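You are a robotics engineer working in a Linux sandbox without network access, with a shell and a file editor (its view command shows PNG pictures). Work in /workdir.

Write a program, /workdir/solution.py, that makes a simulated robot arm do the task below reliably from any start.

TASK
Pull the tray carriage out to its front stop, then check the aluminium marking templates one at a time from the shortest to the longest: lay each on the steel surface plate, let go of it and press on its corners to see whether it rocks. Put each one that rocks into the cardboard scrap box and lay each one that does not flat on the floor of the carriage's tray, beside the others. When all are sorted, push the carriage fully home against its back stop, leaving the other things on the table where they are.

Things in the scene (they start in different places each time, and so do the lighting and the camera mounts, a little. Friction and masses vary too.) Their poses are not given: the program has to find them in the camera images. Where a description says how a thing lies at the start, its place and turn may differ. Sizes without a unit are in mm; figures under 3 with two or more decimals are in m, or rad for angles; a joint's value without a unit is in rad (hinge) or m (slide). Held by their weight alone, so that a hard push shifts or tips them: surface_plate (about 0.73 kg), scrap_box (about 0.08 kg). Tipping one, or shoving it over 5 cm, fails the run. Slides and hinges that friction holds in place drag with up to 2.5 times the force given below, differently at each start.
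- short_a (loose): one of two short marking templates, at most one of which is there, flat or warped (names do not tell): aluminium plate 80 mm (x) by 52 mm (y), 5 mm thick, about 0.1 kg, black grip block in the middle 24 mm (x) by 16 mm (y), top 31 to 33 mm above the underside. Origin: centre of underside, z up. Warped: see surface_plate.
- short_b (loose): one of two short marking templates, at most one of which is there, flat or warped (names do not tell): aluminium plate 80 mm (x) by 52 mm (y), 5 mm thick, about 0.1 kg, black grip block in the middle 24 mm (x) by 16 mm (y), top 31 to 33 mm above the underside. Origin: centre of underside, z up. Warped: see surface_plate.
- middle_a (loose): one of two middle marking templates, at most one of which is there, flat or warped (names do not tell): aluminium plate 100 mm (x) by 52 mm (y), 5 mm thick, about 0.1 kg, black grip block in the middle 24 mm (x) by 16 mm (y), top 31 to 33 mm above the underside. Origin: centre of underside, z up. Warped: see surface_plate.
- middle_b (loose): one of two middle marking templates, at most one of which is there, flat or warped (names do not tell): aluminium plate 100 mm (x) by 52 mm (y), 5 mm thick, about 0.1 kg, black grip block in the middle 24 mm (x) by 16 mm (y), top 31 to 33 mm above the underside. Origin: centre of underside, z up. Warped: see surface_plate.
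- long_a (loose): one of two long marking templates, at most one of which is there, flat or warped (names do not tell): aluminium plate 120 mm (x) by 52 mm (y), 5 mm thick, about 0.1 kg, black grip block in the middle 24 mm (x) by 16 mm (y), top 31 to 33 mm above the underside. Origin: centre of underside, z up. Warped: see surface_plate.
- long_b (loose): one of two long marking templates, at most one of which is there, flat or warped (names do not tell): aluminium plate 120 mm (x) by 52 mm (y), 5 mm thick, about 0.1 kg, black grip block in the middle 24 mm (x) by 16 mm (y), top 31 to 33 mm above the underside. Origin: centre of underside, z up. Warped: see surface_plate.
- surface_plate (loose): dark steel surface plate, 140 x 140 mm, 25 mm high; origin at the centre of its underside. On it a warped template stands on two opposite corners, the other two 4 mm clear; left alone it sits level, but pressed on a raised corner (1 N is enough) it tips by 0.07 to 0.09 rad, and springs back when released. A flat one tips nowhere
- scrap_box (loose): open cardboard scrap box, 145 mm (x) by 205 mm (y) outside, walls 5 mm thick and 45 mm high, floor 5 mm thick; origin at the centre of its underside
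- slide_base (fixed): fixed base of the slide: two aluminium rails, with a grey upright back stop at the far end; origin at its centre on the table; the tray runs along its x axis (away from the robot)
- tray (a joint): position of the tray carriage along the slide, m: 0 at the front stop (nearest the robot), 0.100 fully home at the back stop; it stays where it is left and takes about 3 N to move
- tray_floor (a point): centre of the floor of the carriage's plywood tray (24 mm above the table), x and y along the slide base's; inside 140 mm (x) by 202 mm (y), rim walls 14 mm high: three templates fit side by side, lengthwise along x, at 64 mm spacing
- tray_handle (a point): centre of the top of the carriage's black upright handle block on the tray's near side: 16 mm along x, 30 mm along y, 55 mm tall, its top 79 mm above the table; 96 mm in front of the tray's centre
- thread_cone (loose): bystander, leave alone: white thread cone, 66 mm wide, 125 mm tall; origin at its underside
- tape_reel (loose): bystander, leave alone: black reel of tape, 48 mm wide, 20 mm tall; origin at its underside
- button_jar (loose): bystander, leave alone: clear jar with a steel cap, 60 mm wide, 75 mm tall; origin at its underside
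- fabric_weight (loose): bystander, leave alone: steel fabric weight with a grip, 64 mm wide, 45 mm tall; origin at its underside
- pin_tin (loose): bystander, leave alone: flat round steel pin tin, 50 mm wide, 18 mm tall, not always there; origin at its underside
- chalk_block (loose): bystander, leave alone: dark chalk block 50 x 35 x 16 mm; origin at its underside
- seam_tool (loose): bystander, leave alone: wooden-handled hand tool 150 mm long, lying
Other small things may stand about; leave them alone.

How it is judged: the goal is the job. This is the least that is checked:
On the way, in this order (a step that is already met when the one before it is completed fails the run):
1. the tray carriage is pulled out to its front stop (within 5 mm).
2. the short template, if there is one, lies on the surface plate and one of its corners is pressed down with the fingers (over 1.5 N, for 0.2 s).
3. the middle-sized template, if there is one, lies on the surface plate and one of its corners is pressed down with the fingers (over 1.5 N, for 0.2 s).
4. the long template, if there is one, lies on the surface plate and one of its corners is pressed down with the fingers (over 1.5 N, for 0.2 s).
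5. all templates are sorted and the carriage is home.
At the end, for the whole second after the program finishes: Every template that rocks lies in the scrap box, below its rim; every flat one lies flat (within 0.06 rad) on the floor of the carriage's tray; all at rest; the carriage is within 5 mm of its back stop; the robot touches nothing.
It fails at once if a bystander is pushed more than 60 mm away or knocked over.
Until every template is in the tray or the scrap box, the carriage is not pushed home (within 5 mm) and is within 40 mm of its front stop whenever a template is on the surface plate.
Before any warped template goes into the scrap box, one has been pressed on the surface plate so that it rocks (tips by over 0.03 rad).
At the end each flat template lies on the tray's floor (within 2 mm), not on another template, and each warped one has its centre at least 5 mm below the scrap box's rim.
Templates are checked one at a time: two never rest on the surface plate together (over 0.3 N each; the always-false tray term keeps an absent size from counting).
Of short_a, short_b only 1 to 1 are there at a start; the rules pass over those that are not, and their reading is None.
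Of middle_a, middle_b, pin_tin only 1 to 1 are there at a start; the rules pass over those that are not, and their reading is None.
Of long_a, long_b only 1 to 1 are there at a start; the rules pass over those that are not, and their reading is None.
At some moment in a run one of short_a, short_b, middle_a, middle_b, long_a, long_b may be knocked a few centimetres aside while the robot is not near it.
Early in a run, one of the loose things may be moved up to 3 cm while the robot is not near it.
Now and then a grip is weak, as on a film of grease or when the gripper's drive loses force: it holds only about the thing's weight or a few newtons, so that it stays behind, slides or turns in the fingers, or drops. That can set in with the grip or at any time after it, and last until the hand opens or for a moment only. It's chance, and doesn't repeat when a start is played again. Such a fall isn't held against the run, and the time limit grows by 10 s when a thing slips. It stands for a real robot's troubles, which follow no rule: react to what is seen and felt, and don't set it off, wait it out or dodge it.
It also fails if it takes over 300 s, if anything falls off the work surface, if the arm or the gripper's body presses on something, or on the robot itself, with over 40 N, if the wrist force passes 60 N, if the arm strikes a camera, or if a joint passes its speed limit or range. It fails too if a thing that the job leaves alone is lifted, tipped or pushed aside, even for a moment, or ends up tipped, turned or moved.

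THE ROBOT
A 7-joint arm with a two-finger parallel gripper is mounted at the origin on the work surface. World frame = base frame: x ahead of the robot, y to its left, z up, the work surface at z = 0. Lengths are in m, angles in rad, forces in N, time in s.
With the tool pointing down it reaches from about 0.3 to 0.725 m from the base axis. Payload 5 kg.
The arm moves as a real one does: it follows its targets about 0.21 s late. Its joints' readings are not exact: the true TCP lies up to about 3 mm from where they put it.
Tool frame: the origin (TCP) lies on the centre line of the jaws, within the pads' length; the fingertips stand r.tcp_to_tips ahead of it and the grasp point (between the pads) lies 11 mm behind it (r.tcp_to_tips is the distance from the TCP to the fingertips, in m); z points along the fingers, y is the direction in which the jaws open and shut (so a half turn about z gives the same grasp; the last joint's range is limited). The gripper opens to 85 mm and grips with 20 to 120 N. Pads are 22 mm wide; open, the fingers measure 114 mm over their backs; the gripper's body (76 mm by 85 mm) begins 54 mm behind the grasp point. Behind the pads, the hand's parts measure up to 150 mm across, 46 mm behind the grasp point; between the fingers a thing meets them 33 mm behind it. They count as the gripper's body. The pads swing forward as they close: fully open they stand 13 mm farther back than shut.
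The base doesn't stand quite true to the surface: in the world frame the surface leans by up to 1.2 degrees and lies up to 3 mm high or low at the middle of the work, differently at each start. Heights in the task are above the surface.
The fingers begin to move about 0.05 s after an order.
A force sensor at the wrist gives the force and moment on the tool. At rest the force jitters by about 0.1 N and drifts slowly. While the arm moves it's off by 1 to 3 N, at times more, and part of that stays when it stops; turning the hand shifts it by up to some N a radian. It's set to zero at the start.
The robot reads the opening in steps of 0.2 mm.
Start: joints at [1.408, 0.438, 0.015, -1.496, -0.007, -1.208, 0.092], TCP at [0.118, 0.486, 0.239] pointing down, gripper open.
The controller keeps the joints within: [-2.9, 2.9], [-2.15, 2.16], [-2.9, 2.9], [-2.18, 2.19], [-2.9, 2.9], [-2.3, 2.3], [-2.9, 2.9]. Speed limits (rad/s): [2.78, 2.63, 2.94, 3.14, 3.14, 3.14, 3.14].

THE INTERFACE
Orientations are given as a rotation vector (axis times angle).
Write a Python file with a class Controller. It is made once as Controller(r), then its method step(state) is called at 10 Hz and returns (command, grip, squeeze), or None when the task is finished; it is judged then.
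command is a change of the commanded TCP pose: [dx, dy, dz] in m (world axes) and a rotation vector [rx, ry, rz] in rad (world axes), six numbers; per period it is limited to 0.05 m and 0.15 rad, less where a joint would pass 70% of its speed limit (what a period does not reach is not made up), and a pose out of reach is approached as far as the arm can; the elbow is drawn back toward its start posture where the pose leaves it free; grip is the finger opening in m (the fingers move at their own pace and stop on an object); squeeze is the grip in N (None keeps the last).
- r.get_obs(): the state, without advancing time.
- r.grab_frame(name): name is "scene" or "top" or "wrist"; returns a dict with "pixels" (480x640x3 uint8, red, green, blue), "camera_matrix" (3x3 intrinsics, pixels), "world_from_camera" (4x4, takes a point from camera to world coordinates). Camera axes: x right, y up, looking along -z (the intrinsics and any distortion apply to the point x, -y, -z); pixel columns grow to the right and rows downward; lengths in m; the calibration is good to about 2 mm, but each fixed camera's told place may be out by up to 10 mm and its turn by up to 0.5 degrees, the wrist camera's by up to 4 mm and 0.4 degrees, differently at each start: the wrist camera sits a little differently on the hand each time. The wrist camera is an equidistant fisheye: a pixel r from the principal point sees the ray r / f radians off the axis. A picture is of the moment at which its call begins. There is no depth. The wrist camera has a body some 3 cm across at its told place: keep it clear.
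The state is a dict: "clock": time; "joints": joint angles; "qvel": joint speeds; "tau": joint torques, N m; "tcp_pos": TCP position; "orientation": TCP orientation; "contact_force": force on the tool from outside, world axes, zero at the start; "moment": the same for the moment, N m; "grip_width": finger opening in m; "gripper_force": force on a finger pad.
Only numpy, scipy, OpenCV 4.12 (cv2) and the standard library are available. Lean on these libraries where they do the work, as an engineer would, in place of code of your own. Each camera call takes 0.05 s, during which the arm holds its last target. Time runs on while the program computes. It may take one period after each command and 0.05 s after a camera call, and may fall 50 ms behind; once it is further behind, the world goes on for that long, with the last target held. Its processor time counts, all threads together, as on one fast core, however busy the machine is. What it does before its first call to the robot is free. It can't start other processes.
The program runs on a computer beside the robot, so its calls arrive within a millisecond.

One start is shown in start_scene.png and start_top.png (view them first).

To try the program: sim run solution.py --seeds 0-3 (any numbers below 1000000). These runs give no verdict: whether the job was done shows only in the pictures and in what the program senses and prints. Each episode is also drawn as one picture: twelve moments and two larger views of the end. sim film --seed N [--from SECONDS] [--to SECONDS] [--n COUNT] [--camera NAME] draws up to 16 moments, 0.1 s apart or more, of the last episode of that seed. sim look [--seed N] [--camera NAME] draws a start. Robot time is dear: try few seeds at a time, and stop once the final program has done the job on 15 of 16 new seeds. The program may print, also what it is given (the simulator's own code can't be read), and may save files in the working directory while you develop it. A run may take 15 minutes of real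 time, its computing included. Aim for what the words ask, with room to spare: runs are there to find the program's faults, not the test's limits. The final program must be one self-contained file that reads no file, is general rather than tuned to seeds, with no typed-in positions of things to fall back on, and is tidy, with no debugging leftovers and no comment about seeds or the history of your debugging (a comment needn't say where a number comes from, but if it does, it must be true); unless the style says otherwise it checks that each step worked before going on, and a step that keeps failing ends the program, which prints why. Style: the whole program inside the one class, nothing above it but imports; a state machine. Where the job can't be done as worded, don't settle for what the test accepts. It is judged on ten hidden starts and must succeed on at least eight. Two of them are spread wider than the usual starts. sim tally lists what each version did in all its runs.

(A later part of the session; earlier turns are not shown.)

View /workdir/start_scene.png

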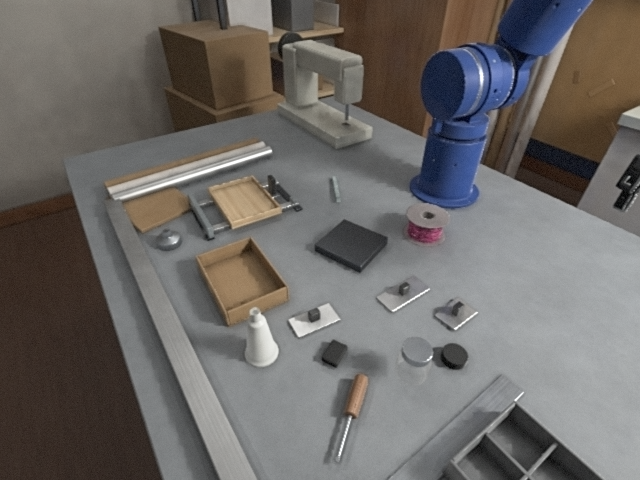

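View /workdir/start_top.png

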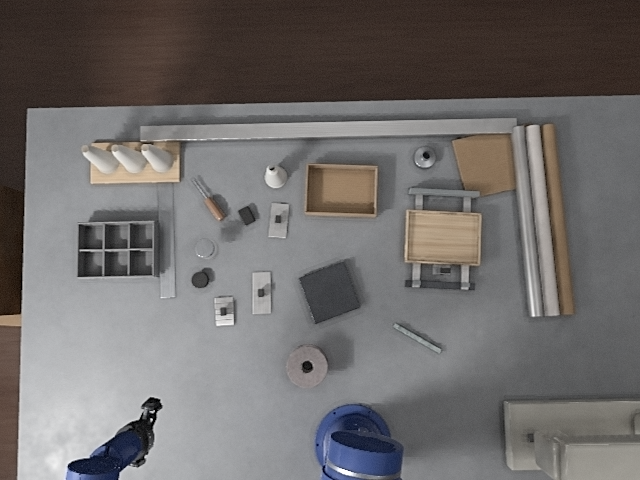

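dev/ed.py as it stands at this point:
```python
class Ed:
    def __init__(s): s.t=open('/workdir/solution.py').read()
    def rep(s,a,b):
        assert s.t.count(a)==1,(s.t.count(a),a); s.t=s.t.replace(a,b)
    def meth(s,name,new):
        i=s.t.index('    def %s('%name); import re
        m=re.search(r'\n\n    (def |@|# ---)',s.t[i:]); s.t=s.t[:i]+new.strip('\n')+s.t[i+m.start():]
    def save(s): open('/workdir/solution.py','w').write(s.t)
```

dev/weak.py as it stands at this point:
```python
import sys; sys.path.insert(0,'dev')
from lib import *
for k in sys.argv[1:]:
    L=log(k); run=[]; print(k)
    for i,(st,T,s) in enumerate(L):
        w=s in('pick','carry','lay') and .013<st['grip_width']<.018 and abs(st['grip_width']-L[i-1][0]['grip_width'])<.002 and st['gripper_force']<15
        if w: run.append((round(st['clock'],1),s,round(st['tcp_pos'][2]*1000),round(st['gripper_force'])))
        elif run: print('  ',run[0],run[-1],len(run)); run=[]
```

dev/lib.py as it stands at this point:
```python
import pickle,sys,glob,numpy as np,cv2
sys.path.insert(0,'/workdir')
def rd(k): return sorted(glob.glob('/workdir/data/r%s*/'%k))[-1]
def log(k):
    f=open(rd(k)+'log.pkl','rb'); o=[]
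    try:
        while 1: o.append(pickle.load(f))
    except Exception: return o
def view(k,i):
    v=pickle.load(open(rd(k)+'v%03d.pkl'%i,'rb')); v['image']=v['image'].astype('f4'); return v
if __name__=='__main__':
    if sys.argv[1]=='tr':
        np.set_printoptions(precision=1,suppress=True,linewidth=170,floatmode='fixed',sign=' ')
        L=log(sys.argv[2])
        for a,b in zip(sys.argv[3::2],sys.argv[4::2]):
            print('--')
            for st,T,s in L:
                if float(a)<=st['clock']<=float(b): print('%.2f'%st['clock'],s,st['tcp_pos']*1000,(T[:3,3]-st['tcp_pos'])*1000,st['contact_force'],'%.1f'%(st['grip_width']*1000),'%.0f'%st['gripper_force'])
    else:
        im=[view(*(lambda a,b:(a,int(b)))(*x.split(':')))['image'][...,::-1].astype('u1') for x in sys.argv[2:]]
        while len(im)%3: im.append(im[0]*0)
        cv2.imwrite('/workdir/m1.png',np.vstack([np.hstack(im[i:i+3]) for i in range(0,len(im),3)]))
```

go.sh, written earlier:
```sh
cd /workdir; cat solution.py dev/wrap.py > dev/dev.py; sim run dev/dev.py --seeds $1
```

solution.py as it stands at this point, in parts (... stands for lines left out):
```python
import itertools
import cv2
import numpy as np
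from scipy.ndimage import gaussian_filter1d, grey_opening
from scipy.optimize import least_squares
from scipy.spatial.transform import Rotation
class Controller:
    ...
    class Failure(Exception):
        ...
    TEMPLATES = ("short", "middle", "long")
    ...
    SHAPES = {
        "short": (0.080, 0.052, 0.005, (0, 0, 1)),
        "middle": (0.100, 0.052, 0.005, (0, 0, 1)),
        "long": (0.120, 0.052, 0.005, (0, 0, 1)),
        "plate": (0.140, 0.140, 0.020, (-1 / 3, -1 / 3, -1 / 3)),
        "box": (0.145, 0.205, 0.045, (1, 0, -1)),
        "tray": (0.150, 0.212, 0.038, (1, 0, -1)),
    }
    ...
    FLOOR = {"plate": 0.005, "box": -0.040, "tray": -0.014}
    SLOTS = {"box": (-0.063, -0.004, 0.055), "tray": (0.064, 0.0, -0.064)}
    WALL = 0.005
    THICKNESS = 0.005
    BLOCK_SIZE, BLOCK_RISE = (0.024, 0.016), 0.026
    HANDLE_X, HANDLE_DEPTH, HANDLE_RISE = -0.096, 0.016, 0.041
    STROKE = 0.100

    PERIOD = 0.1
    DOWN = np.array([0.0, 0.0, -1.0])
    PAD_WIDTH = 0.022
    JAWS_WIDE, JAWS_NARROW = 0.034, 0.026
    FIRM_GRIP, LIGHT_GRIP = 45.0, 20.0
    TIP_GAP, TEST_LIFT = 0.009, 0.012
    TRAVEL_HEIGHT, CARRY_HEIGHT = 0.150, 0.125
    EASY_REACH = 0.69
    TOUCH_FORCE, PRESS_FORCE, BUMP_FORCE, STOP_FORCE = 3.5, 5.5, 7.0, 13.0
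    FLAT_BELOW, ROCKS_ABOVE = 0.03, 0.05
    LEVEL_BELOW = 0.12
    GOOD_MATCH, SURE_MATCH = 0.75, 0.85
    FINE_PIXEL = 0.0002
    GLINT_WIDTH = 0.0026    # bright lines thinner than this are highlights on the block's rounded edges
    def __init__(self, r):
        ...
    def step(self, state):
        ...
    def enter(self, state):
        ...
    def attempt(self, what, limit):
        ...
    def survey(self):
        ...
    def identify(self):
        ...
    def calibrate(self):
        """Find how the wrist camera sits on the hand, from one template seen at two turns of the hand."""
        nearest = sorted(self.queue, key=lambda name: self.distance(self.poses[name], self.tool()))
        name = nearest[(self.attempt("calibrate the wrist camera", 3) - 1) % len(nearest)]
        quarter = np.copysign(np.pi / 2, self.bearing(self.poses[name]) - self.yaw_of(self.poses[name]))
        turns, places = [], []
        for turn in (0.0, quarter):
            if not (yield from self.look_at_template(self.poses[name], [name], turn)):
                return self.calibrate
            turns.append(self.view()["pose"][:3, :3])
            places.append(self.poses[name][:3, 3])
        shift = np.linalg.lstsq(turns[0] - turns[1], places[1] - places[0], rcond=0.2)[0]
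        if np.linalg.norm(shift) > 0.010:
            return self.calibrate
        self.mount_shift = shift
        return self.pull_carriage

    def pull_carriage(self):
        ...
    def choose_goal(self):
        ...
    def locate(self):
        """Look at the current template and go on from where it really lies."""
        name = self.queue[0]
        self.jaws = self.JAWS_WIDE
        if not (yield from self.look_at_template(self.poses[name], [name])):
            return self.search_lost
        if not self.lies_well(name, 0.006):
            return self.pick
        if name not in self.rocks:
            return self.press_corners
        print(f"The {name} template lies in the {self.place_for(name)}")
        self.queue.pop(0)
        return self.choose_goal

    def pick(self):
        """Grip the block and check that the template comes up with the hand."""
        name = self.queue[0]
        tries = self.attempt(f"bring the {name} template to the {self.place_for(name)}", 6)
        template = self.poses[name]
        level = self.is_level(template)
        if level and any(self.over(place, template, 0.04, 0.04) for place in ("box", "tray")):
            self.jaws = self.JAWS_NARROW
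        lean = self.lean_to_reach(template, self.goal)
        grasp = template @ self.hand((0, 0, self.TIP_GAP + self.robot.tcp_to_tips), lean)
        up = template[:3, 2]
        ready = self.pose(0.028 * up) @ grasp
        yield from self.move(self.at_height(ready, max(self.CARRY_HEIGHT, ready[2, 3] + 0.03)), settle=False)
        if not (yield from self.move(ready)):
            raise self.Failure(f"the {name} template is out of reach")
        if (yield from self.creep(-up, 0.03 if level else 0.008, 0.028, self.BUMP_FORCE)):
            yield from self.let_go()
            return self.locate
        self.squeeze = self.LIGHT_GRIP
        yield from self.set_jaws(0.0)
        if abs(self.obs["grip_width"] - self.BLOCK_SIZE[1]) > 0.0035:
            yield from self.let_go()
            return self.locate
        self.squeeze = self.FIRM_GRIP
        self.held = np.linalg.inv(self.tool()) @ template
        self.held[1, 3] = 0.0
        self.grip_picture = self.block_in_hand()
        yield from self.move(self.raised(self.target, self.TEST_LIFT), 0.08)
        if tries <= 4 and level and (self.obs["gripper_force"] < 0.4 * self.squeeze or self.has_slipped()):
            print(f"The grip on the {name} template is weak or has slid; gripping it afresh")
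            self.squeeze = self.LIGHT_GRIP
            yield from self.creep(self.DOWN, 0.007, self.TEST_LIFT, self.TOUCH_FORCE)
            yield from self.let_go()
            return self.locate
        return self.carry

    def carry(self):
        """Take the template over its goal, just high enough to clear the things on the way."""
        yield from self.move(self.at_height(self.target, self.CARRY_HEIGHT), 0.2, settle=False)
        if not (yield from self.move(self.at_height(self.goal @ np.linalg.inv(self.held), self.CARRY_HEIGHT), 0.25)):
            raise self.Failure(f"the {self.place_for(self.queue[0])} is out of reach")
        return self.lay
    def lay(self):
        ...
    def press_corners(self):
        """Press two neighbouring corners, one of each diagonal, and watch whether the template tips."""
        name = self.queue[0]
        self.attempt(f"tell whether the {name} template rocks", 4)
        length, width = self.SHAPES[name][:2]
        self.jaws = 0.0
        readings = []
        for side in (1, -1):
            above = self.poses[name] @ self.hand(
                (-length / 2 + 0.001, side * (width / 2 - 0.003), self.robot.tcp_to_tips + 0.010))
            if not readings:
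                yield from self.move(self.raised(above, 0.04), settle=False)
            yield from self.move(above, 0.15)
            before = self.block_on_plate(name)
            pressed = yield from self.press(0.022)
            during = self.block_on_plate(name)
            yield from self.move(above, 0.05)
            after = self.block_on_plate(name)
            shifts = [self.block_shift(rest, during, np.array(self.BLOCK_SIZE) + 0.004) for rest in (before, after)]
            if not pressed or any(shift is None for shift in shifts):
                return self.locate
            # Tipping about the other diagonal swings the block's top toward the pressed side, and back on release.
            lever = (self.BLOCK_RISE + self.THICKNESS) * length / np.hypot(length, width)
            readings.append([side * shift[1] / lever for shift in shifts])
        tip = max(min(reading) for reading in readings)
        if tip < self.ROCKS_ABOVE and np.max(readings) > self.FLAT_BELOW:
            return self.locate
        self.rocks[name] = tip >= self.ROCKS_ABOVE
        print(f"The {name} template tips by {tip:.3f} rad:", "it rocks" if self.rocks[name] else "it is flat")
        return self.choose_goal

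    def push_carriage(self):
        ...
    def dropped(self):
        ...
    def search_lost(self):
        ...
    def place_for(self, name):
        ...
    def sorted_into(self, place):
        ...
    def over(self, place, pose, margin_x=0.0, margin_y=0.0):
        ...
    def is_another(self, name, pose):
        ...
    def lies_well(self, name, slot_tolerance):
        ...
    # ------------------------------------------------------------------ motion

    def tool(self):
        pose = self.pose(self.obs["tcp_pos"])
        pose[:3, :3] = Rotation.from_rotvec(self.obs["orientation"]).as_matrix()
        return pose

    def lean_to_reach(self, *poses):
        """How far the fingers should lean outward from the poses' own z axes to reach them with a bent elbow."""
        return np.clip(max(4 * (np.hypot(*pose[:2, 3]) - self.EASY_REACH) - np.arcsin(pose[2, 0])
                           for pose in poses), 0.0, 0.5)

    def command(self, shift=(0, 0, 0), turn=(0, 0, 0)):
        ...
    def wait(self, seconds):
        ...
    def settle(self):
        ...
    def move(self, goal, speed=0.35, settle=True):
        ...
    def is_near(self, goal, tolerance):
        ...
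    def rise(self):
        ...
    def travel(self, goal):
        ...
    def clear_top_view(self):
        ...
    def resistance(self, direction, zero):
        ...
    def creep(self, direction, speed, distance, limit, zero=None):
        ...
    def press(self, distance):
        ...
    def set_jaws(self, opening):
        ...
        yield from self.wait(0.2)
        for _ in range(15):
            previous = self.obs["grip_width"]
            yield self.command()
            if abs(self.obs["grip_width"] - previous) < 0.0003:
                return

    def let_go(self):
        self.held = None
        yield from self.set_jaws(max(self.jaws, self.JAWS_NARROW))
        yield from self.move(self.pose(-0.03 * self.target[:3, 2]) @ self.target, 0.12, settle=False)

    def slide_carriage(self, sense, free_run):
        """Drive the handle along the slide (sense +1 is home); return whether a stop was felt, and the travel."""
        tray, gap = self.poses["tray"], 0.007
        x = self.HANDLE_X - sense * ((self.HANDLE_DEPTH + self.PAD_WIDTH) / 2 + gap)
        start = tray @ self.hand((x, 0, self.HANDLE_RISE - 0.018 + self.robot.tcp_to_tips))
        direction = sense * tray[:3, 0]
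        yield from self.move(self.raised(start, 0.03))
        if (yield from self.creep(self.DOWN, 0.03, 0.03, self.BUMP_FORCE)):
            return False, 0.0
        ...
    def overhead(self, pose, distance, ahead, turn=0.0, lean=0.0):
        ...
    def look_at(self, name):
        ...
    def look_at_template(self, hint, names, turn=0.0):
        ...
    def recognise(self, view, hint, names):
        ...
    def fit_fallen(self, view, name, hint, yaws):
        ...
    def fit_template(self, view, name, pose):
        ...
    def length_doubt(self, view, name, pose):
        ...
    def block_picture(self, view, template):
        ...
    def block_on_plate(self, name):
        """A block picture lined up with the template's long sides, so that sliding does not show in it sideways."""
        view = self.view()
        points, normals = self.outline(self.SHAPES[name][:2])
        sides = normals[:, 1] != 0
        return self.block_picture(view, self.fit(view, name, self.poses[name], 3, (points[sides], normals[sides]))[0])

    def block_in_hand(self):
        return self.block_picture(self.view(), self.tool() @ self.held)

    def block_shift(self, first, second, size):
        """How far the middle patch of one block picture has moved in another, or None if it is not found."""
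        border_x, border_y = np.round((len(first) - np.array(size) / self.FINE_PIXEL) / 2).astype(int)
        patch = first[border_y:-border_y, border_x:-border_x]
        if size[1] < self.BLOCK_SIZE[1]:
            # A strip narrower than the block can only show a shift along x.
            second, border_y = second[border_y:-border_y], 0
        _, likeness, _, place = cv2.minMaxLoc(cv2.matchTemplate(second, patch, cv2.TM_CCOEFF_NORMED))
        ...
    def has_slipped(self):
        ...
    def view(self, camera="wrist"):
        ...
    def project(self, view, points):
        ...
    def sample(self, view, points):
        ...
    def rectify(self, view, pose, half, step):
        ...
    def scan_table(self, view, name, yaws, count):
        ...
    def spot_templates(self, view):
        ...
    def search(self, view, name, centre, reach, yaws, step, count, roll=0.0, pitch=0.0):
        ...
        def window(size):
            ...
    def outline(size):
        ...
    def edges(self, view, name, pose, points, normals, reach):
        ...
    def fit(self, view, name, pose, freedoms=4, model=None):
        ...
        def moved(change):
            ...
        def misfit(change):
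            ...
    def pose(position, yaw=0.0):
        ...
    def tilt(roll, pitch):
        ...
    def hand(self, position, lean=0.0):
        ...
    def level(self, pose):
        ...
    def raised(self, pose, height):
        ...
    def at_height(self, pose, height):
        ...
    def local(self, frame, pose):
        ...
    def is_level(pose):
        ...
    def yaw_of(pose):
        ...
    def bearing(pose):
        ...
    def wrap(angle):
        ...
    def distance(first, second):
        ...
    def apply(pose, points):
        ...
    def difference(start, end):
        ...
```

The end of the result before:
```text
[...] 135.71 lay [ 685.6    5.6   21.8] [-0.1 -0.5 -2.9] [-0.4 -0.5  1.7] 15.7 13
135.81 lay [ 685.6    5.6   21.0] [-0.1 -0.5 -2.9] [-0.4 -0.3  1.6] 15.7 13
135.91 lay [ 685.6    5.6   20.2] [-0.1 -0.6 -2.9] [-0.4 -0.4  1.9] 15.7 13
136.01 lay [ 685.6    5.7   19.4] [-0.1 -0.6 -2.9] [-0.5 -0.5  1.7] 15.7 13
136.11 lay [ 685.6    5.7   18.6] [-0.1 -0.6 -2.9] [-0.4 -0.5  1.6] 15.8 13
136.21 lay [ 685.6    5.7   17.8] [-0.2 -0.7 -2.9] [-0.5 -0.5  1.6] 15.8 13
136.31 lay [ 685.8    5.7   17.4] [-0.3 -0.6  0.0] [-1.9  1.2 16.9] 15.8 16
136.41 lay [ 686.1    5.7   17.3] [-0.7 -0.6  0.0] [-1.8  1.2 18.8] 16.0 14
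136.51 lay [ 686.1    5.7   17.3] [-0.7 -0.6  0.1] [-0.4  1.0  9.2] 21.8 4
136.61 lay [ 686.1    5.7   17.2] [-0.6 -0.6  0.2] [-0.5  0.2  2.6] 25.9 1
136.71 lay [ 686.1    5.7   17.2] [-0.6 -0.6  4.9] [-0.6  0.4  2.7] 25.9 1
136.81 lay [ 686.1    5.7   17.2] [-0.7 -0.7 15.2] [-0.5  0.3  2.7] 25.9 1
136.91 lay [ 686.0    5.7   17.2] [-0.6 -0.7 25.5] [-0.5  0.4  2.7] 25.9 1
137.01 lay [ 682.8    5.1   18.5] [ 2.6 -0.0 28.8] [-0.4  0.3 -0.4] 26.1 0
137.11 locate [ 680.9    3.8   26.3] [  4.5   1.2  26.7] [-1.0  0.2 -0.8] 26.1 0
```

```bash
cd /workdir; python3 - <<'E'
import sys; sys.path.insert(0,'dev')
from ed import Ed
e=Ed()
e.meth('pick','''
    def pick(self):
        """Grip the block and check that the template comes up with the hand."""
        name = self.queue[0]
        tries = self.attempt(f"bring the {name} template to the {self.place_for(name)}", 7)
        template, turn = self.poses[name], self.grip_turn(name)
        level = self.is_level(template)
        width = self.BLOCK_SIZE[0 if turn else 1]
        cramped = level and not turn and any(self.over(place, template, 0.04, 0.04) for place in ("box", "tray"))
        self.jaws = width + (self.NARROW_PLAY if cramped else self.WIDE_PLAY)
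        lean = 0.0 if turn else self.lean_to_reach(template, self.goal)
        ready = template @ self.pose((0, 0, self.APPROACH), turn) @ self.hand(
            (0, 0, self.TIP_GAP + self.robot.tcp_to_tips), lean)
        yield from self.move(self.at_height(ready, max(self.CARRY_HEIGHT, ready[2, 3] + 0.03)), settle=False)
        if not (yield from self.move(ready)):
            raise self.Failure(f"the {name} template is out of reach")
        if (yield from self.creep(-template[:3, 2], 0.03 if level else 0.008, self.APPROACH, self.BUMP_FORCE)):
            yield from self.back_off()
            return self.locate
        self.squeeze = self.LIGHT_GRIP
        yield from self.set_jaws(0.0)
        if abs(self.obs["grip_width"] - width) > 0.0035:
            yield from self.let_go()
            return self.locate
        self.squeeze = self.FIRM_GRIP
        self.held = np.linalg.inv(self.tool()) @ template
        self.held[1, 3] = 0.0
        self.grip_picture = self.block_in_hand()
        yield from self.move(self.raised(self.target, self.TEST_LIFT), 0.08)
        if tries <= 4 and level and (self.obs["gripper_force"] < 0.4 * self.squeeze or self.has_slipped()):
            print(f"The grip on the {name} template is weak or has slid; gripping it afresh")
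            self.squeeze = self.LIGHT_GRIP
            yield from self.creep(self.DOWN, 0.007, self.TEST_LIFT, self.TOUCH_FORCE)
            yield from self.let_go()
            return self.locate
        return self.carry
''')
e.meth('let_go','''
    def let_go(self):
        self.held = None
        yield from self.set_jaws(max(self.obs["grip_width"], self.BLOCK_SIZE[1]) + self.NARROW_PLAY)
        yield from self.back_off()

    def back_off(self):
        yield from self.move(self.target @ self.pose((0, 0, -self.APPROACH)), 0.12, settle=False)
''')
e.rep('''    def lean_to_reach(''','''    def grip_turn(self, name):
        """The hand's turn from a template's own axes when gripping it.

        On the way to the plate the jaws shut along the template, which keeps the hand's wide knuckles over it
        and away from any neighbour. Where the hand may have to lean, they shut across it.
        """
        pose = self.poses[name]
        if name in self.rocks or not self.is_level(pose) or self.lean_to_reach(pose) > 0.05:
            return 0.0
        return self.quarter_turn(pose)

    def quarter_turn(self, pose):
        """A quarter turn from a pose, in a direction that the last joint's range allows."""
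        return np.pi / 2 if self.wrap(self.yaw_of(pose) - self.bearing(pose)) < 0.7 else -np.pi / 2

    def lean_to_reach(''')
e.rep('''        quarter = np.copysign(np.pi / 2, self.bearing(self.poses[name]) - self.yaw_of(self.poses[name]))
''','')
e.rep("for turn in (0.0, quarter):","for turn in (0.0, self.quarter_turn(self.poses[name])):")
e.rep('''        self.jaws = self.JAWS_WIDE
        if not (yield from self.look_at_template(self.poses[name], [name])):''','''        if not (yield from self.look_at_template(self.poses[name], [name], self.grip_turn(name))):''')
e.rep("    JAWS_WIDE, JAWS_NARROW = 0.034, 0.026\n","    WIDE_PLAY, NARROW_PLAY = 0.017, 0.010     # how much wider than the block the jaws open\n")
e.rep("TIP_GAP, TEST_LIFT = 0.009, 0.012","TIP_GAP, APPROACH, TEST_LIFT = 0.009, 0.028, 0.012")
e.meth('block_in_hand','''
    def block_in_hand(self):
        """A block picture of the gripped template, with x along the gap between the fingers."""
        along_gap = self.pose((0, 0, 0), np.arctan2(self.held[0, 1], self.held[0, 0]))
        return self.block_picture(self.view(), self.tool() @ self.held @ along_gap)
''')
e.rep("(-length / 2 + 0.001, side * (width / 2 - 0.003),","(-length / 2 - 0.002, side * (width / 2 - 0.0015),")
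e.save()
E
bash dev/go.sh 11,104,105,106 2>&1 | grep -v "lies in"
```

```text
seed 11: ran (222.24 s, 1.19 s of it while the program computed)
  peaks (forces smoothed over 0.04 s; joint_speed as a share of its limit): {'wrist_N': 42.07, 'joint_speed': 0.38}
  printed:
    /workdir/data/r21926_7710
    Templates: short, middle, long
    The short template tips by 0.015 rad: it is flat
    The middle template has slid in the fingers; lowering it slowly
    The middle template tips by 0.087 rad: it rocks
    The long template has slid in the fingers; lowering it slowly
    The long template tips by 0.007 rad: it is flat
    All templates are sorted and the carriage is home
    t=220.9 mount [-0.0019  0.0042  0.0011] {} {'pull_carriage': 23, 'pick': 12, 'lay': 43, 'press_corners': 29, 'push_carriage': 30}
seed 104: ran (222.86 s, 1.26 s of it while the program computed)
  peaks (forces smoothed over 0.04 s; joint_speed as a share of its limit): {'wrist_N': 42.85, 'joint_speed': 0.4}
  printed:
    /workdir/data/r21926_3c49
    Templates: short, middle, long
    The grip on the short template is weak or has slid; gripping it afresh
    The short template tips by 0.023 rad: it is flat
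    The middle template tips by 0.022 rad: it is flat
    The long template tips by 0.014 rad: it is flat
    All templates are sorted and the carriage is home
    t=221.5 mount [0.0006 0.0024 0.0007] {'bring the short template to the plate': 2} {'pull_carriage': 18, 'pick': 14, 'lay': 27, 'press_corners': 43, 'push_carriage': 19}
seed 105: ran (234.07 s, 1.72 s of it while the program computed)
  peaks (forces smoothed over 0.04 s; joint_speed as a share of its limit): {'wrist_N': 47.61, 'joint_speed': 0.42}
  printed:
    /workdir/data/r21926_5496
    Templates: short, middle, long
    The short template tips by 0.023 rad: it is flat
    The middle template tips by 0.087 rad: it rocks
    The middle template has slid in the fingers; lowering it slowly
    The long template tips by 0.084 rad: it rocks
    All templates are sorted and the carriage is home
    t=232.7 mount [-0.0029 -0.0001 -0.    ] {'tell whether the short template rocks': 2} {'pull_carriage': 20, 'pick': 13, 'lay': 24, 'press_corners': 47, 'push_carriage': 23}
seed 106: ran (229.65 s, 2.4 s of it while the program computed)
  peaks (forces smoothed over 0.04 s; joint_speed as a share of its limit): {'wrist_N': 40.49, 'joint_speed': 0.39}
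  printed:
    /workdir/data/r21926_1f49
    Templates: short, middle, long
    The short template tips by 0.015 rad: it is flat
    The short template has slid in the fingers; lowering it slowly
    The middle template tips by 0.080 rad: it rocks
    The middle template has slid in the fingers; lowering it slowly
    The long template has slid in the fingers; lowering it slowly
    The long template tips by 0.007 rad: it is flat
    All templates are sorted and the carriage is home
    t=228.3 mount [-0.      0.0002  0.0001] {} {'pull_carriage': 25, 'pick': 13, 'lay': 42, 'press_corners': 24, 'push_carriage': 22}
seed 11 drawn, picture: /workdir/pics/film_22_11.png
seed 104 drawn, picture: /workdir/pics/film_22_104.png
seed 105 drawn, picture: /workdir/pics/film_22_105.png
seed 106 drawn, picture: /workdir/pics/film_22_106.png
4 run
```

```bash
cd /workdir; K="21926_7710 21926_3c49 21926_5496 21926_1f49"; python3 dev/weak.py $K; for k in $K; do echo $k; grep -E "shift|pick|press|lay|creep" data/r$k/ev.txt | sed 's/\[0\.[0-9 .-]*[0-9] *\]$//' | tr '\n' ';' | tr -s ' '; echo; done
cat > dev/pk.py <<'E'
import sys; sys.path.insert(0,'dev')
from lib import *
np.set_printoptions(precision=1,suppress=True,linewidth=170,floatmode='fixed',sign=' ')
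for k in sys.argv[2:]:
    L=log(k); F=np.array([np.linalg.norm(s['contact_force']) for s,_,_ in L]); i=F.argmax()
    print(k)
    if F[i]>float(sys.argv[1]):
        for st,T,s in L[i-12:i+4]: print('%.2f'%st['clock'],s,st['tcp_pos']*1000,(T[:3,3]-st['tcp_pos'])*1000,st['contact_force'],'%.1f'%(st['grip_width']*1000),'%.0f'%st['gripper_force'])
E
python3 dev/pk.py 35 $K
```

```text
21926_7710
21926_3c49
21926_5496
   (153.3, 'carry', 129, 8) (153.3, 'carry', 129, 8) 1
21926_1f49
21926_7710
 27.3 creep True v 0.009 went 64.9 of 114.0 [ 0.4462 -0.253 0.0675]; 35.7 == pick; 40.7 shift [0. 0.]; 43.9 == lay; 43.9 shift [0.2 0. ]; 48.9 creep True v 0.005 went 11.2 of 19.0 ; 51.2 == press_corners; 58.2 creep True v 0.004 went 11.1 of 22.0 ; 59.6 shift [-0.2 0.4]; 59.6 shift [-0.8 0.4]; 63.7 creep True v 0.004 went 10.6 of 22.0 ; 65.1 shift [-0.2 -0.2]; 65.1 shift [-0.2 -0.2]; 71.5 == pick; 75.5 shift [0. 0.]; 79.3 == lay; 79.3 shift [0.2 0. ]; 83.7 creep True v 0.005 went 9.0 of 19.0 [ 0.5244 -0.1891 0.044 ]; 91.8 == pick; 96.8 shift [0. 0.]; 100.2 == lay; 100.2 shift [6. 0.]; 108.1 creep True v 0.007 went 41.7 of 50.0 ; 110.4 == press_corners; 117.5 creep True v 0.004 went 12.0 of 22.0 ; 119.0 shift [-0.6 -1.2]; 119.0 shift [-0.4 -1. ]; 123.2 creep True v 0.004 went 11.3 of 22.0 ; 124.5 shift [-1.4 -2.4]; 124.5 shift [-0.4 -2.4]; 129.9 == pick; 134.0 shift [0. 0.]; 137.7 == lay; 137.7 shift [0.2 0. ]; 141.8 creep True v 0.005 went 5.0 of 19.0 ; 152.1 == pick; 156.8 shift [0. 0.]; 160.9 == lay; 160.9 shift [5.8 0. ]; 168.9 creep True v 0.007 went 42.6 of 50.0 ; 171.2 == press_corners; 177.4 creep True v 0.004 went 10.7 of 22.0 ; 178.8 shift [-0.2 0.2]; 178.8 shift [1.4 0.2]; 183.0 creep True v 0.004 went 10.2 of 22.0 ; 184.4 shift [-0.2 -0.2]; 184.4 shift [ 0.2 -0.2]; 192.5 == pick; 196.6 shift [0. 0.]; 200.7 == lay; 200.7 shift [0. 0.]; 205.1 creep True v 0.005 went 9.2 of 19.0 [ 0.5245 -0.2532 0.044 ]; 218.4 creep True v 0.009 went 7.0 of 114.0 [ 0.5084 -0.2525 0.067 ];
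21926_3c49
 27.1 creep True v 0.009 went 67.4 of 114.0 [ 0.4352 -0.2448 0.0663]; 37.2 == pick; 43.9 creep False v 0.007 went 10.9 of 12.0 ; 46.4 == pick; 50.7 shift [0. 0.]; 54.3 == lay; 54.3 shift [0. 0.]; 58.8 creep True v 0.005 went 10.2 of 19.0 [ 0.4604 -0.0054 0.0475]; 61.2 == press_corners; 68.4 creep True v 0.004 went 12.3 of 22.0 ; 69.7 shift [-0.8 0.6]; 69.7 shift [-1.4 0.6]; 74.3 creep True v 0.004 went 12.6 of 22.0 [ 0.4177 -0.0312 0.0362]; 75.7 shift [-0.2 -0.2]; 75.7 shift [ 0. -0.2]; 81.3 == pick; 85.3 shift [0. 0.]; 87.8 == lay; 87.8 shift [0.2 0. ]; 92.1 creep True v 0.005 went 8.5 of 19.0 [ 0.5122 -0.183 0.0447]; 99.9 == pick; 104.8 shift [0. 0.]; 107.2 == lay; 107.2 shift [0. 0.]; 111.9 creep True v 0.005 went 11.1 of 19.0 [ 0.4608 -0.0046 0.0469]; 114.3 == press_corners; 121.3 creep True v 0.004 went 11.3 of 22.0 ; 122.6 shift [-0.4 0.6]; 122.6 shift [-1.2 0.6]; 126.9 creep True v 0.004 went 11.4 of 22.0 [ 0.4074 -0.0303 0.0363]; 128.4 shift [-0.2 -0.2]; 128.4 shift [ 0. -0.2]; 134.6 == pick; 138.7 shift [0. 0.]; 141.7 == lay; 141.7 shift [0.2 0. ]; 146.3 creep True v 0.005 went 9.8 of 19.0 [ 0.5128 -0.247 0.0435]; 154.5 == pick; 159.5 shift [0. 0.]; 162.6 == lay; 162.6 shift [0. 0.]; 167.1 creep True v 0.005 went 10.3 of 19.0 [ 0.4605 -0.0046 0.0477]; 169.5 == press_corners; 176.6 creep True v 0.004 went 11.9 of 22.0 ; 177.9 shift [-0.4 0.4]; 177.9 shift [-1.2 0.4]; 182.3 creep True v 0.004 went 12.0 of 22.0 [ 0.3974 -0.0305 0.0365]; 183.9 shift [ 0. -0.2]; 183.9 shift [-0.2 -0.2]; 191.9 == pick; 195.9 shift [0. 0.]; 199.5 == lay; 199.5 shift [0.2 0. ]; 204.1 creep True v 0.005 went 9.9 of 19.0 [ 0.5131 -0.311 0.0434]; 219.1 creep True v 0.009 went 8.0 of 114.0 [ 0.4974 -0.2491 0.0662];
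21926_5496
 29.5 creep True v 0.009 went 45.1 of 114.0 [ 0.4341 -0.2682 0.0731]; 37.7 == pick; 42.8 shift [0. 0.]; 46.4 == lay; 46.4 shift [0. 0.]; 50.7 creep True v 0.005 went 9.8 of 19.0 ; 53.1 == press_corners; 60.4 creep True v 0.004 went 12.0 of 22.0 ; 61.7 shift [-0.8 1. ]; 61.7 shift [-1.6 1. ]; 66.0 creep True v 0.004 went 11.5 of 22.0 ; 67.4 shift [-0.2 -0.4]; 67.4 shift [ 0. -0.4]; 71.4 == press_corners; 78.5 creep True v 0.004 went 11.5 of 22.0 ; 79.9 shift [-0.4 0.6]; 79.9 shift [-1. 0.6]; 84.2 creep True v 0.004 went 11.4 of 22.0 ; 85.5 shift [-0.4 -0.2]; 85.5 shift [ 0. -0.2]; 91.7 == pick; 95.9 shift [0. 0.]; 98.8 == lay; 98.8 shift [0.2 0. ]; 103.0 creep True v 0.005 went 8.9 of 19.0 [ 0.5087 -0.2007 0.0511]; 112.8 == pick; 117.5 shift [0. 0.]; 120.9 == lay; 120.9 shift [0.2 0. ]; 125.3 creep True v 0.005 went 10.1 of 19.0 ; 127.6 == press_corners; 135.0 creep True v 0.004 went 12.8 of 22.0 ; 136.4 shift [-0.6 -1.2]; 136.4 shift [-1.4 -1. ]; 141.1 creep True v 0.004 went 12.7 of 22.0 ; 142.4 shift [-1.4 -2.4]; 142.4 shift [-0.8 -2.4]; 147.8 == pick; 151.7 shift [0. 0.]; 155.1 == lay; 155.1 shift [1.8 0. ]; 162.2 creep True v 0.007 went 34.0 of 50.0 [ 0.6627 -0.0822 0.0336]; 170.3 == pick; 175.3 shift [0. 0.]; 177.4 == lay; 177.4 shift [0. 0.]; 181.6 creep True v 0.005 went 9.4 of 19.0 ; 183.9 == press_corners; 191.4 creep True v 0.004 went 13.1 of 22.0 ; 192.7 shift [-0.6 -1.2]; 192.7 shift [-1.4 -1.2]; 197.4 creep True v 0.004 went 12.9 of 22.0 ; 198.8 shift [-1.2 -2.4]; 198.8 shift [-0.4 -2.4]; 205.6 == pick; 209.5 shift [0. 0.]; 212.7 == lay; 212.7 shift [0. 0.]; 217.0 creep True v 0.005 went 5.6 of 19.0 [ 0.6674 -0.0237 0.0311]; 230.2 creep True v 0.009 went 8.0 of 114.0 [ 0.4963 -0.2653 0.0736];
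21926_1f49
 29.9 creep True v 0.009 went 77.3 of 114.0 [ 0.4214 -0.2578 0.0666]; 37.6 == pick; 42.6 shift [0. 0.]; 45.9 == lay; 45.9 shift [0.2 0. ]; 50.6 creep True v 0.005 went 10.9 of 19.0 ; 53.0 == press_corners; 60.5 creep True v 0.004 went 13.3 of 22.0 ; 61.9 shift [-0.2 0.4]; 61.9 shift [-0.6 0.4]; 66.7 creep True v 0.004 went 13.6 of 22.0 ; 68.2 shift [-0.2 -0.2]; 68.2 shift [ 0. -0.2]; 76.8 == pick; 81.0 shift [0. 0.]; 84.8 == lay; 84.8 shift [2. 0.]; 92.3 creep True v 0.007 went 39.6 of 50.0 [ 0.504 -0.2023 0.0436]; 100.5 == pick; 105.5 shift [0.2 0. ]; 107.9 == lay; 107.9 shift [0.2 0. ]; 112.2 creep True v 0.005 went 9.6 of 19.0 ; 114.6 == press_corners; 122.4 creep True v 0.004 went 14.4 of 22.0 ; 123.8 shift [-0.8 -1.2]; 123.8 shift [-0.4 -1.2]; 128.8 creep True v 0.004 went 14.5 of 22.0 ; 130.3 shift [-1.4 -2.2]; 130.3 shift [-0.2 -2.4]; 135.3 == pick; 139.4 shift [0. 0.]; 142.8 == lay; 142.8 shift [3. 0.]; 150.6 creep True v 0.007 went 38.0 of 50.0 [ 0.6076 -0.0762 0.0281]; 158.7 == pick; 163.7 shift [0.2 0. ]; 167.0 == lay; 167.0 shift [6. 0.]; 174.8 creep True v 0.007 went 42.0 of 50.0 ; 177.2 == press_corners; 184.0 creep True v 0.004 went 13.1 of 22.0 ; 185.3 shift [-0.2 0.2]; 185.3 shift [1.4 0.2]; 190.2 creep True v 0.004 went 13.4 of 22.0 ; 191.6 shift [-0.2 -0.4]; 191.6 shift [ 0.4 -0.2]; 199.7 == pick; 203.8 shift [0. 0.]; 207.8 == lay; 207.8 shift [0.6 0. ]; 212.3 creep True v 0.005 went 9.4 of 19.0 [ 0.4993 -0.2661 0.0426]; 225.8 creep True v 0.009 went 7.0 of 114.0 [ 0.4832 -0.2673 0.0657];
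21926_7710
167.69 lay [ 413.5   76.1   48.6] [-0.3 -0.4 -2.7] [-0.0 -0.0 -0.6] 22.9 44
167.79 lay [ 413.7   76.1   47.9] [-0.5 -0.5 -2.7] [-0.2 -0.1 -0.5] 22.9 44
167.89 lay [ 413.3   76.0   47.1] [-0.1 -0.3 -2.6] [-0.1 -0.3 -0.7] 22.9 44
167.99 lay [ 413.0   75.9   46.3] [ 0.2 -0.2 -2.5] [-0.1 -0.1 -0.6] 22.9 44
168.09 lay [ 413.1   76.0   45.7] [ 0.1 -0.3 -2.5] [-0.1 -0.2 -0.6] 22.9 44
168.19 lay [ 413.3   76.0   45.0] [-0.1 -0.3 -2.6] [ 0.0 -0.2 -0.6] 22.9 44
168.29 lay [ 413.4   76.1   44.4] [-0.3 -0.4 -2.6] [-0.0 -0.1 -0.4] 22.9 44
168.39 lay [ 413.6   76.1   43.7] [-0.4 -0.4 -2.7] [ 0.1 -0.2 -0.5] 22.9 44
168.49 lay [ 413.6   76.1   43.1] [-0.4 -0.5 -2.7] [ 0.1 -0.2 -0.5] 22.9 44
168.59 lay [ 413.0   75.9   42.2] [ 0.2 -0.3 -2.5] [ 0.3 -0.1 -0.7] 22.9 44
168.69 lay [ 413.1   76.0   41.5] [ 0.1 -0.3 -2.5] [ 0.1 -0.2 -0.6] 22.9 44
168.79 lay [ 413.2   76.0   40.9] [ 0.0 -0.3  0.0] [-3.5  1.6 21.5] 22.9 47
168.89 lay [ 413.2   76.0   40.8] [ 0.0 -0.3  0.1] [-4.9  3.7 42.8] 22.9 49
168.99 lay [ 413.3   76.0   40.8] [-0.1 -0.3  0.2] [ 1.0  0.2  1.4] 28.9 0
169.09 lay [ 413.3   76.0   40.7] [-0.1 -0.3  0.2] [-0.0 -0.1  0.6] 33.0 0
169.19 lay [ 413.2   75.9   40.8] [ 0.0 -0.3  4.5] [-0.3 -0.2  0.7] 33.0 0
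21926_3c49
120.76 press_corners [ 407.4   19.1   39.0] [-1.0 -0.5 -2.9] [-0.0 -0.1  0.1] 0.0 0
120.86 press_corners [ 407.5   19.1   38.7] [-1.1 -0.6 -3.0] [ 0.1 -0.2  0.2] 0.0 0
120.96 press_corners [ 407.5   19.1   38.3] [-1.1 -0.6 -3.0] [ 0.1 -0.2  0.2] 0.0 0
121.06 press_corners [ 407.1   19.0   37.4] [-0.7 -0.5 -2.4] [ 0.0 -0.3 -0.0] 0.0 0
121.16 press_corners [ 407.0   18.9   36.6] [-0.5 -0.3 -0.5] [-1.3  1.8 17.4] -0.0 9
121.26 press_corners [ 407.0   18.9   36.4] [-0.5 -0.3 -0.4] [-3.8  2.4 23.6] -0.0 12
121.36 press_corners [ 407.1   18.8   36.4] [-0.7 -0.2 -0.4] [-3.9  2.2 25.4] -0.0 13
121.46 press_corners [ 407.2   18.7   36.3] [-0.7 -0.2 -0.3] [-4.2  2.3 26.8] -0.0 13
121.56 press_corners [ 407.1   18.7   36.2] [-0.7 -0.1 -0.2] [-0.4  3.3 30.5] -0.0 15
121.66 press_corners [ 407.1   18.7   36.2] [-0.7 -0.1 -0.1] [-1.8  3.3 33.6] -0.0 17
121.76 press_corners [ 407.2   18.7   36.1] [-0.7 -0.1  1.8] [-3.6  3.8 36.8] -0.0 18
121.91 press_corners [ 407.0   18.6   35.9] [-0.6 -0.1  5.9] [-0.9  5.0 41.8] -0.0 21
122.01 press_corners [ 407.1   18.6   35.9] [-0.6 -0.0 10.0] [-2.1  6.9 42.4] -0.0 21
122.11 press_corners [ 407.4   18.2   36.4] [-0.9  0.3 11.3] [-3.9  1.0 20.8] -0.0 11
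122.21 press_corners [ 407.4   18.2   38.4] [-0.9  0.4  9.3] [-0.2 -0.1  0.2] 0.0 0
122.31 press_corners [ 405.9   18.4   41.5] [ 0.6  0.2  6.2] [-0.3 -0.3 -0.0] 0.0 0
21926_5496
59.88 press_corners [ 421.4   68.4   42.1] [-0.9 -0.6 -2.9] [ 0.6 -0.6 -0.0] 0.0 0
59.98 press_corners [ 421.5   68.4   41.9] [-1.0 -0.6 -3.0] [ 0.5 -0.7 -0.1] 0.0 0
60.08 press_corners [ 421.7   68.4   41.6] [-1.1 -0.7 -3.2] [ 0.5 -0.8 -0.1] 0.0 0
60.17 press_corners [ 421.4   68.3   40.8] [-0.9 -0.6 -2.8] [ 0.8 -0.7  0.1] 0.0 0
60.27 press_corners [ 421.4   68.2   40.1] [-0.8 -0.4 -1.0] [-1.6  2.6 27.2] -0.0 14
60.38 press_corners [ 421.4   68.2   40.0] [-0.8 -0.5 -0.8] [-3.9  2.5 32.2] -0.0 16
60.48 press_corners [ 421.5   68.1   39.9] [-1.0 -0.4 -0.8] [-3.7  1.9 33.6] -0.0 17
60.58 press_corners [ 421.6   68.1   39.9] [-1.1 -0.3 -0.8] [-4.2  2.0 35.2] -0.0 18
60.67 press_corners [ 421.7   68.0   39.9] [-1.2 -0.3 -0.7] [-4.5  1.8 37.0] -0.0 19
60.77 press_corners [ 421.7   68.0   39.8] [-1.1 -0.2 -0.6] [-2.1  3.2 40.7] -0.0 21
60.88 press_corners [ 421.7   68.0   39.7] [-1.1 -0.2  1.5] [-2.7  3.3 44.0] -0.0 22
61.02 press_corners [ 421.7   68.1   39.6] [-1.1 -0.3  6.0] [-2.4  4.3 46.3] -0.0 25
61.12 press_corners [ 421.7   68.0   39.6] [-1.2 -0.3 10.4] [-3.7  5.5 46.9] -0.0 26
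61.23 press_corners [ 422.0   67.8   40.1] [-1.5 -0.0 12.0] [-2.6  0.8 22.7] 0.0 14
61.33 press_corners [ 421.5   67.7   42.1] [-0.9  0.1  9.9] [ 0.6 -0.3 -0.5] 0.0 0
61.42 press_corners [ 419.9   67.5   45.4] [ 0.6  0.3  6.6] [ 0.7 -0.8 -0.3] 0.0 0
21926_1f49
173.55 lay [ 414.8   68.5   53.6] [ 0.2 -0.2 -2.5] [-0.5  0.1 -0.6] 22.8 44
173.65 lay [ 414.9   68.6   52.9] [ 0.1 -0.3 -2.5] [-0.3  0.1 -0.8] 22.8 44
173.75 lay [ 415.1   68.7   52.3] [-0.1 -0.3 -2.6] [-0.6 -0.1 -0.9] 22.8 44
173.85 lay [ 415.3   68.7   51.6] [-0.3 -0.4 -2.6] [-0.4 -0.2 -0.7] 22.8 44
173.95 lay [ 415.5   68.7   51.0] [-0.4 -0.4 -2.7] [-0.4 -0.0 -1.0] 22.8 44
174.05 lay [ 415.2   68.7   50.2] [-0.2 -0.4 -2.6] [-0.5  0.0 -0.9] 22.8 44
174.15 lay [ 414.8   68.5   49.4] [ 0.2 -0.2 -2.5] [-0.5  0.1 -0.9] 22.8 44
174.25 lay [ 414.9   68.6   48.7] [ 0.1 -0.3 -2.5] [-0.3 -0.1 -0.7] 22.8 44
174.35 lay [ 415.1   68.6   48.1] [-0.1 -0.3 -2.6] [-0.1 -0.1 -0.5] 22.8 44
174.45 lay [ 415.3   68.7   47.5] [-0.2 -0.4 -2.6] [-0.3 -0.2 -0.8] 22.8 44
174.55 lay [ 415.4   68.7   46.8] [-0.4 -0.4 -2.7] [-0.2 -0.1 -0.8] 22.8 44
174.65 lay [ 415.6   68.7   46.2] [-0.6 -0.4 -2.7] [-0.9  0.3  2.5] 22.8 45
174.75 lay [ 415.5   68.7   45.9] [-0.5 -0.4 -0.5] [-5.1  5.2 41.4] 22.8 49
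174.85 lay [ 415.5   68.7   45.9] [-0.5 -0.4 -0.5] [-6.8  4.5 39.7] 22.8 49
174.95 lay [ 415.6   68.7   45.7] [-0.6 -0.4 -0.3] [ 0.3  0.3  1.0] 28.7 0
175.05 lay [ 415.2   68.6   45.4] [-0.2 -0.3 -0.0] [-0.6 -0.2  0.3] 32.8 0
```

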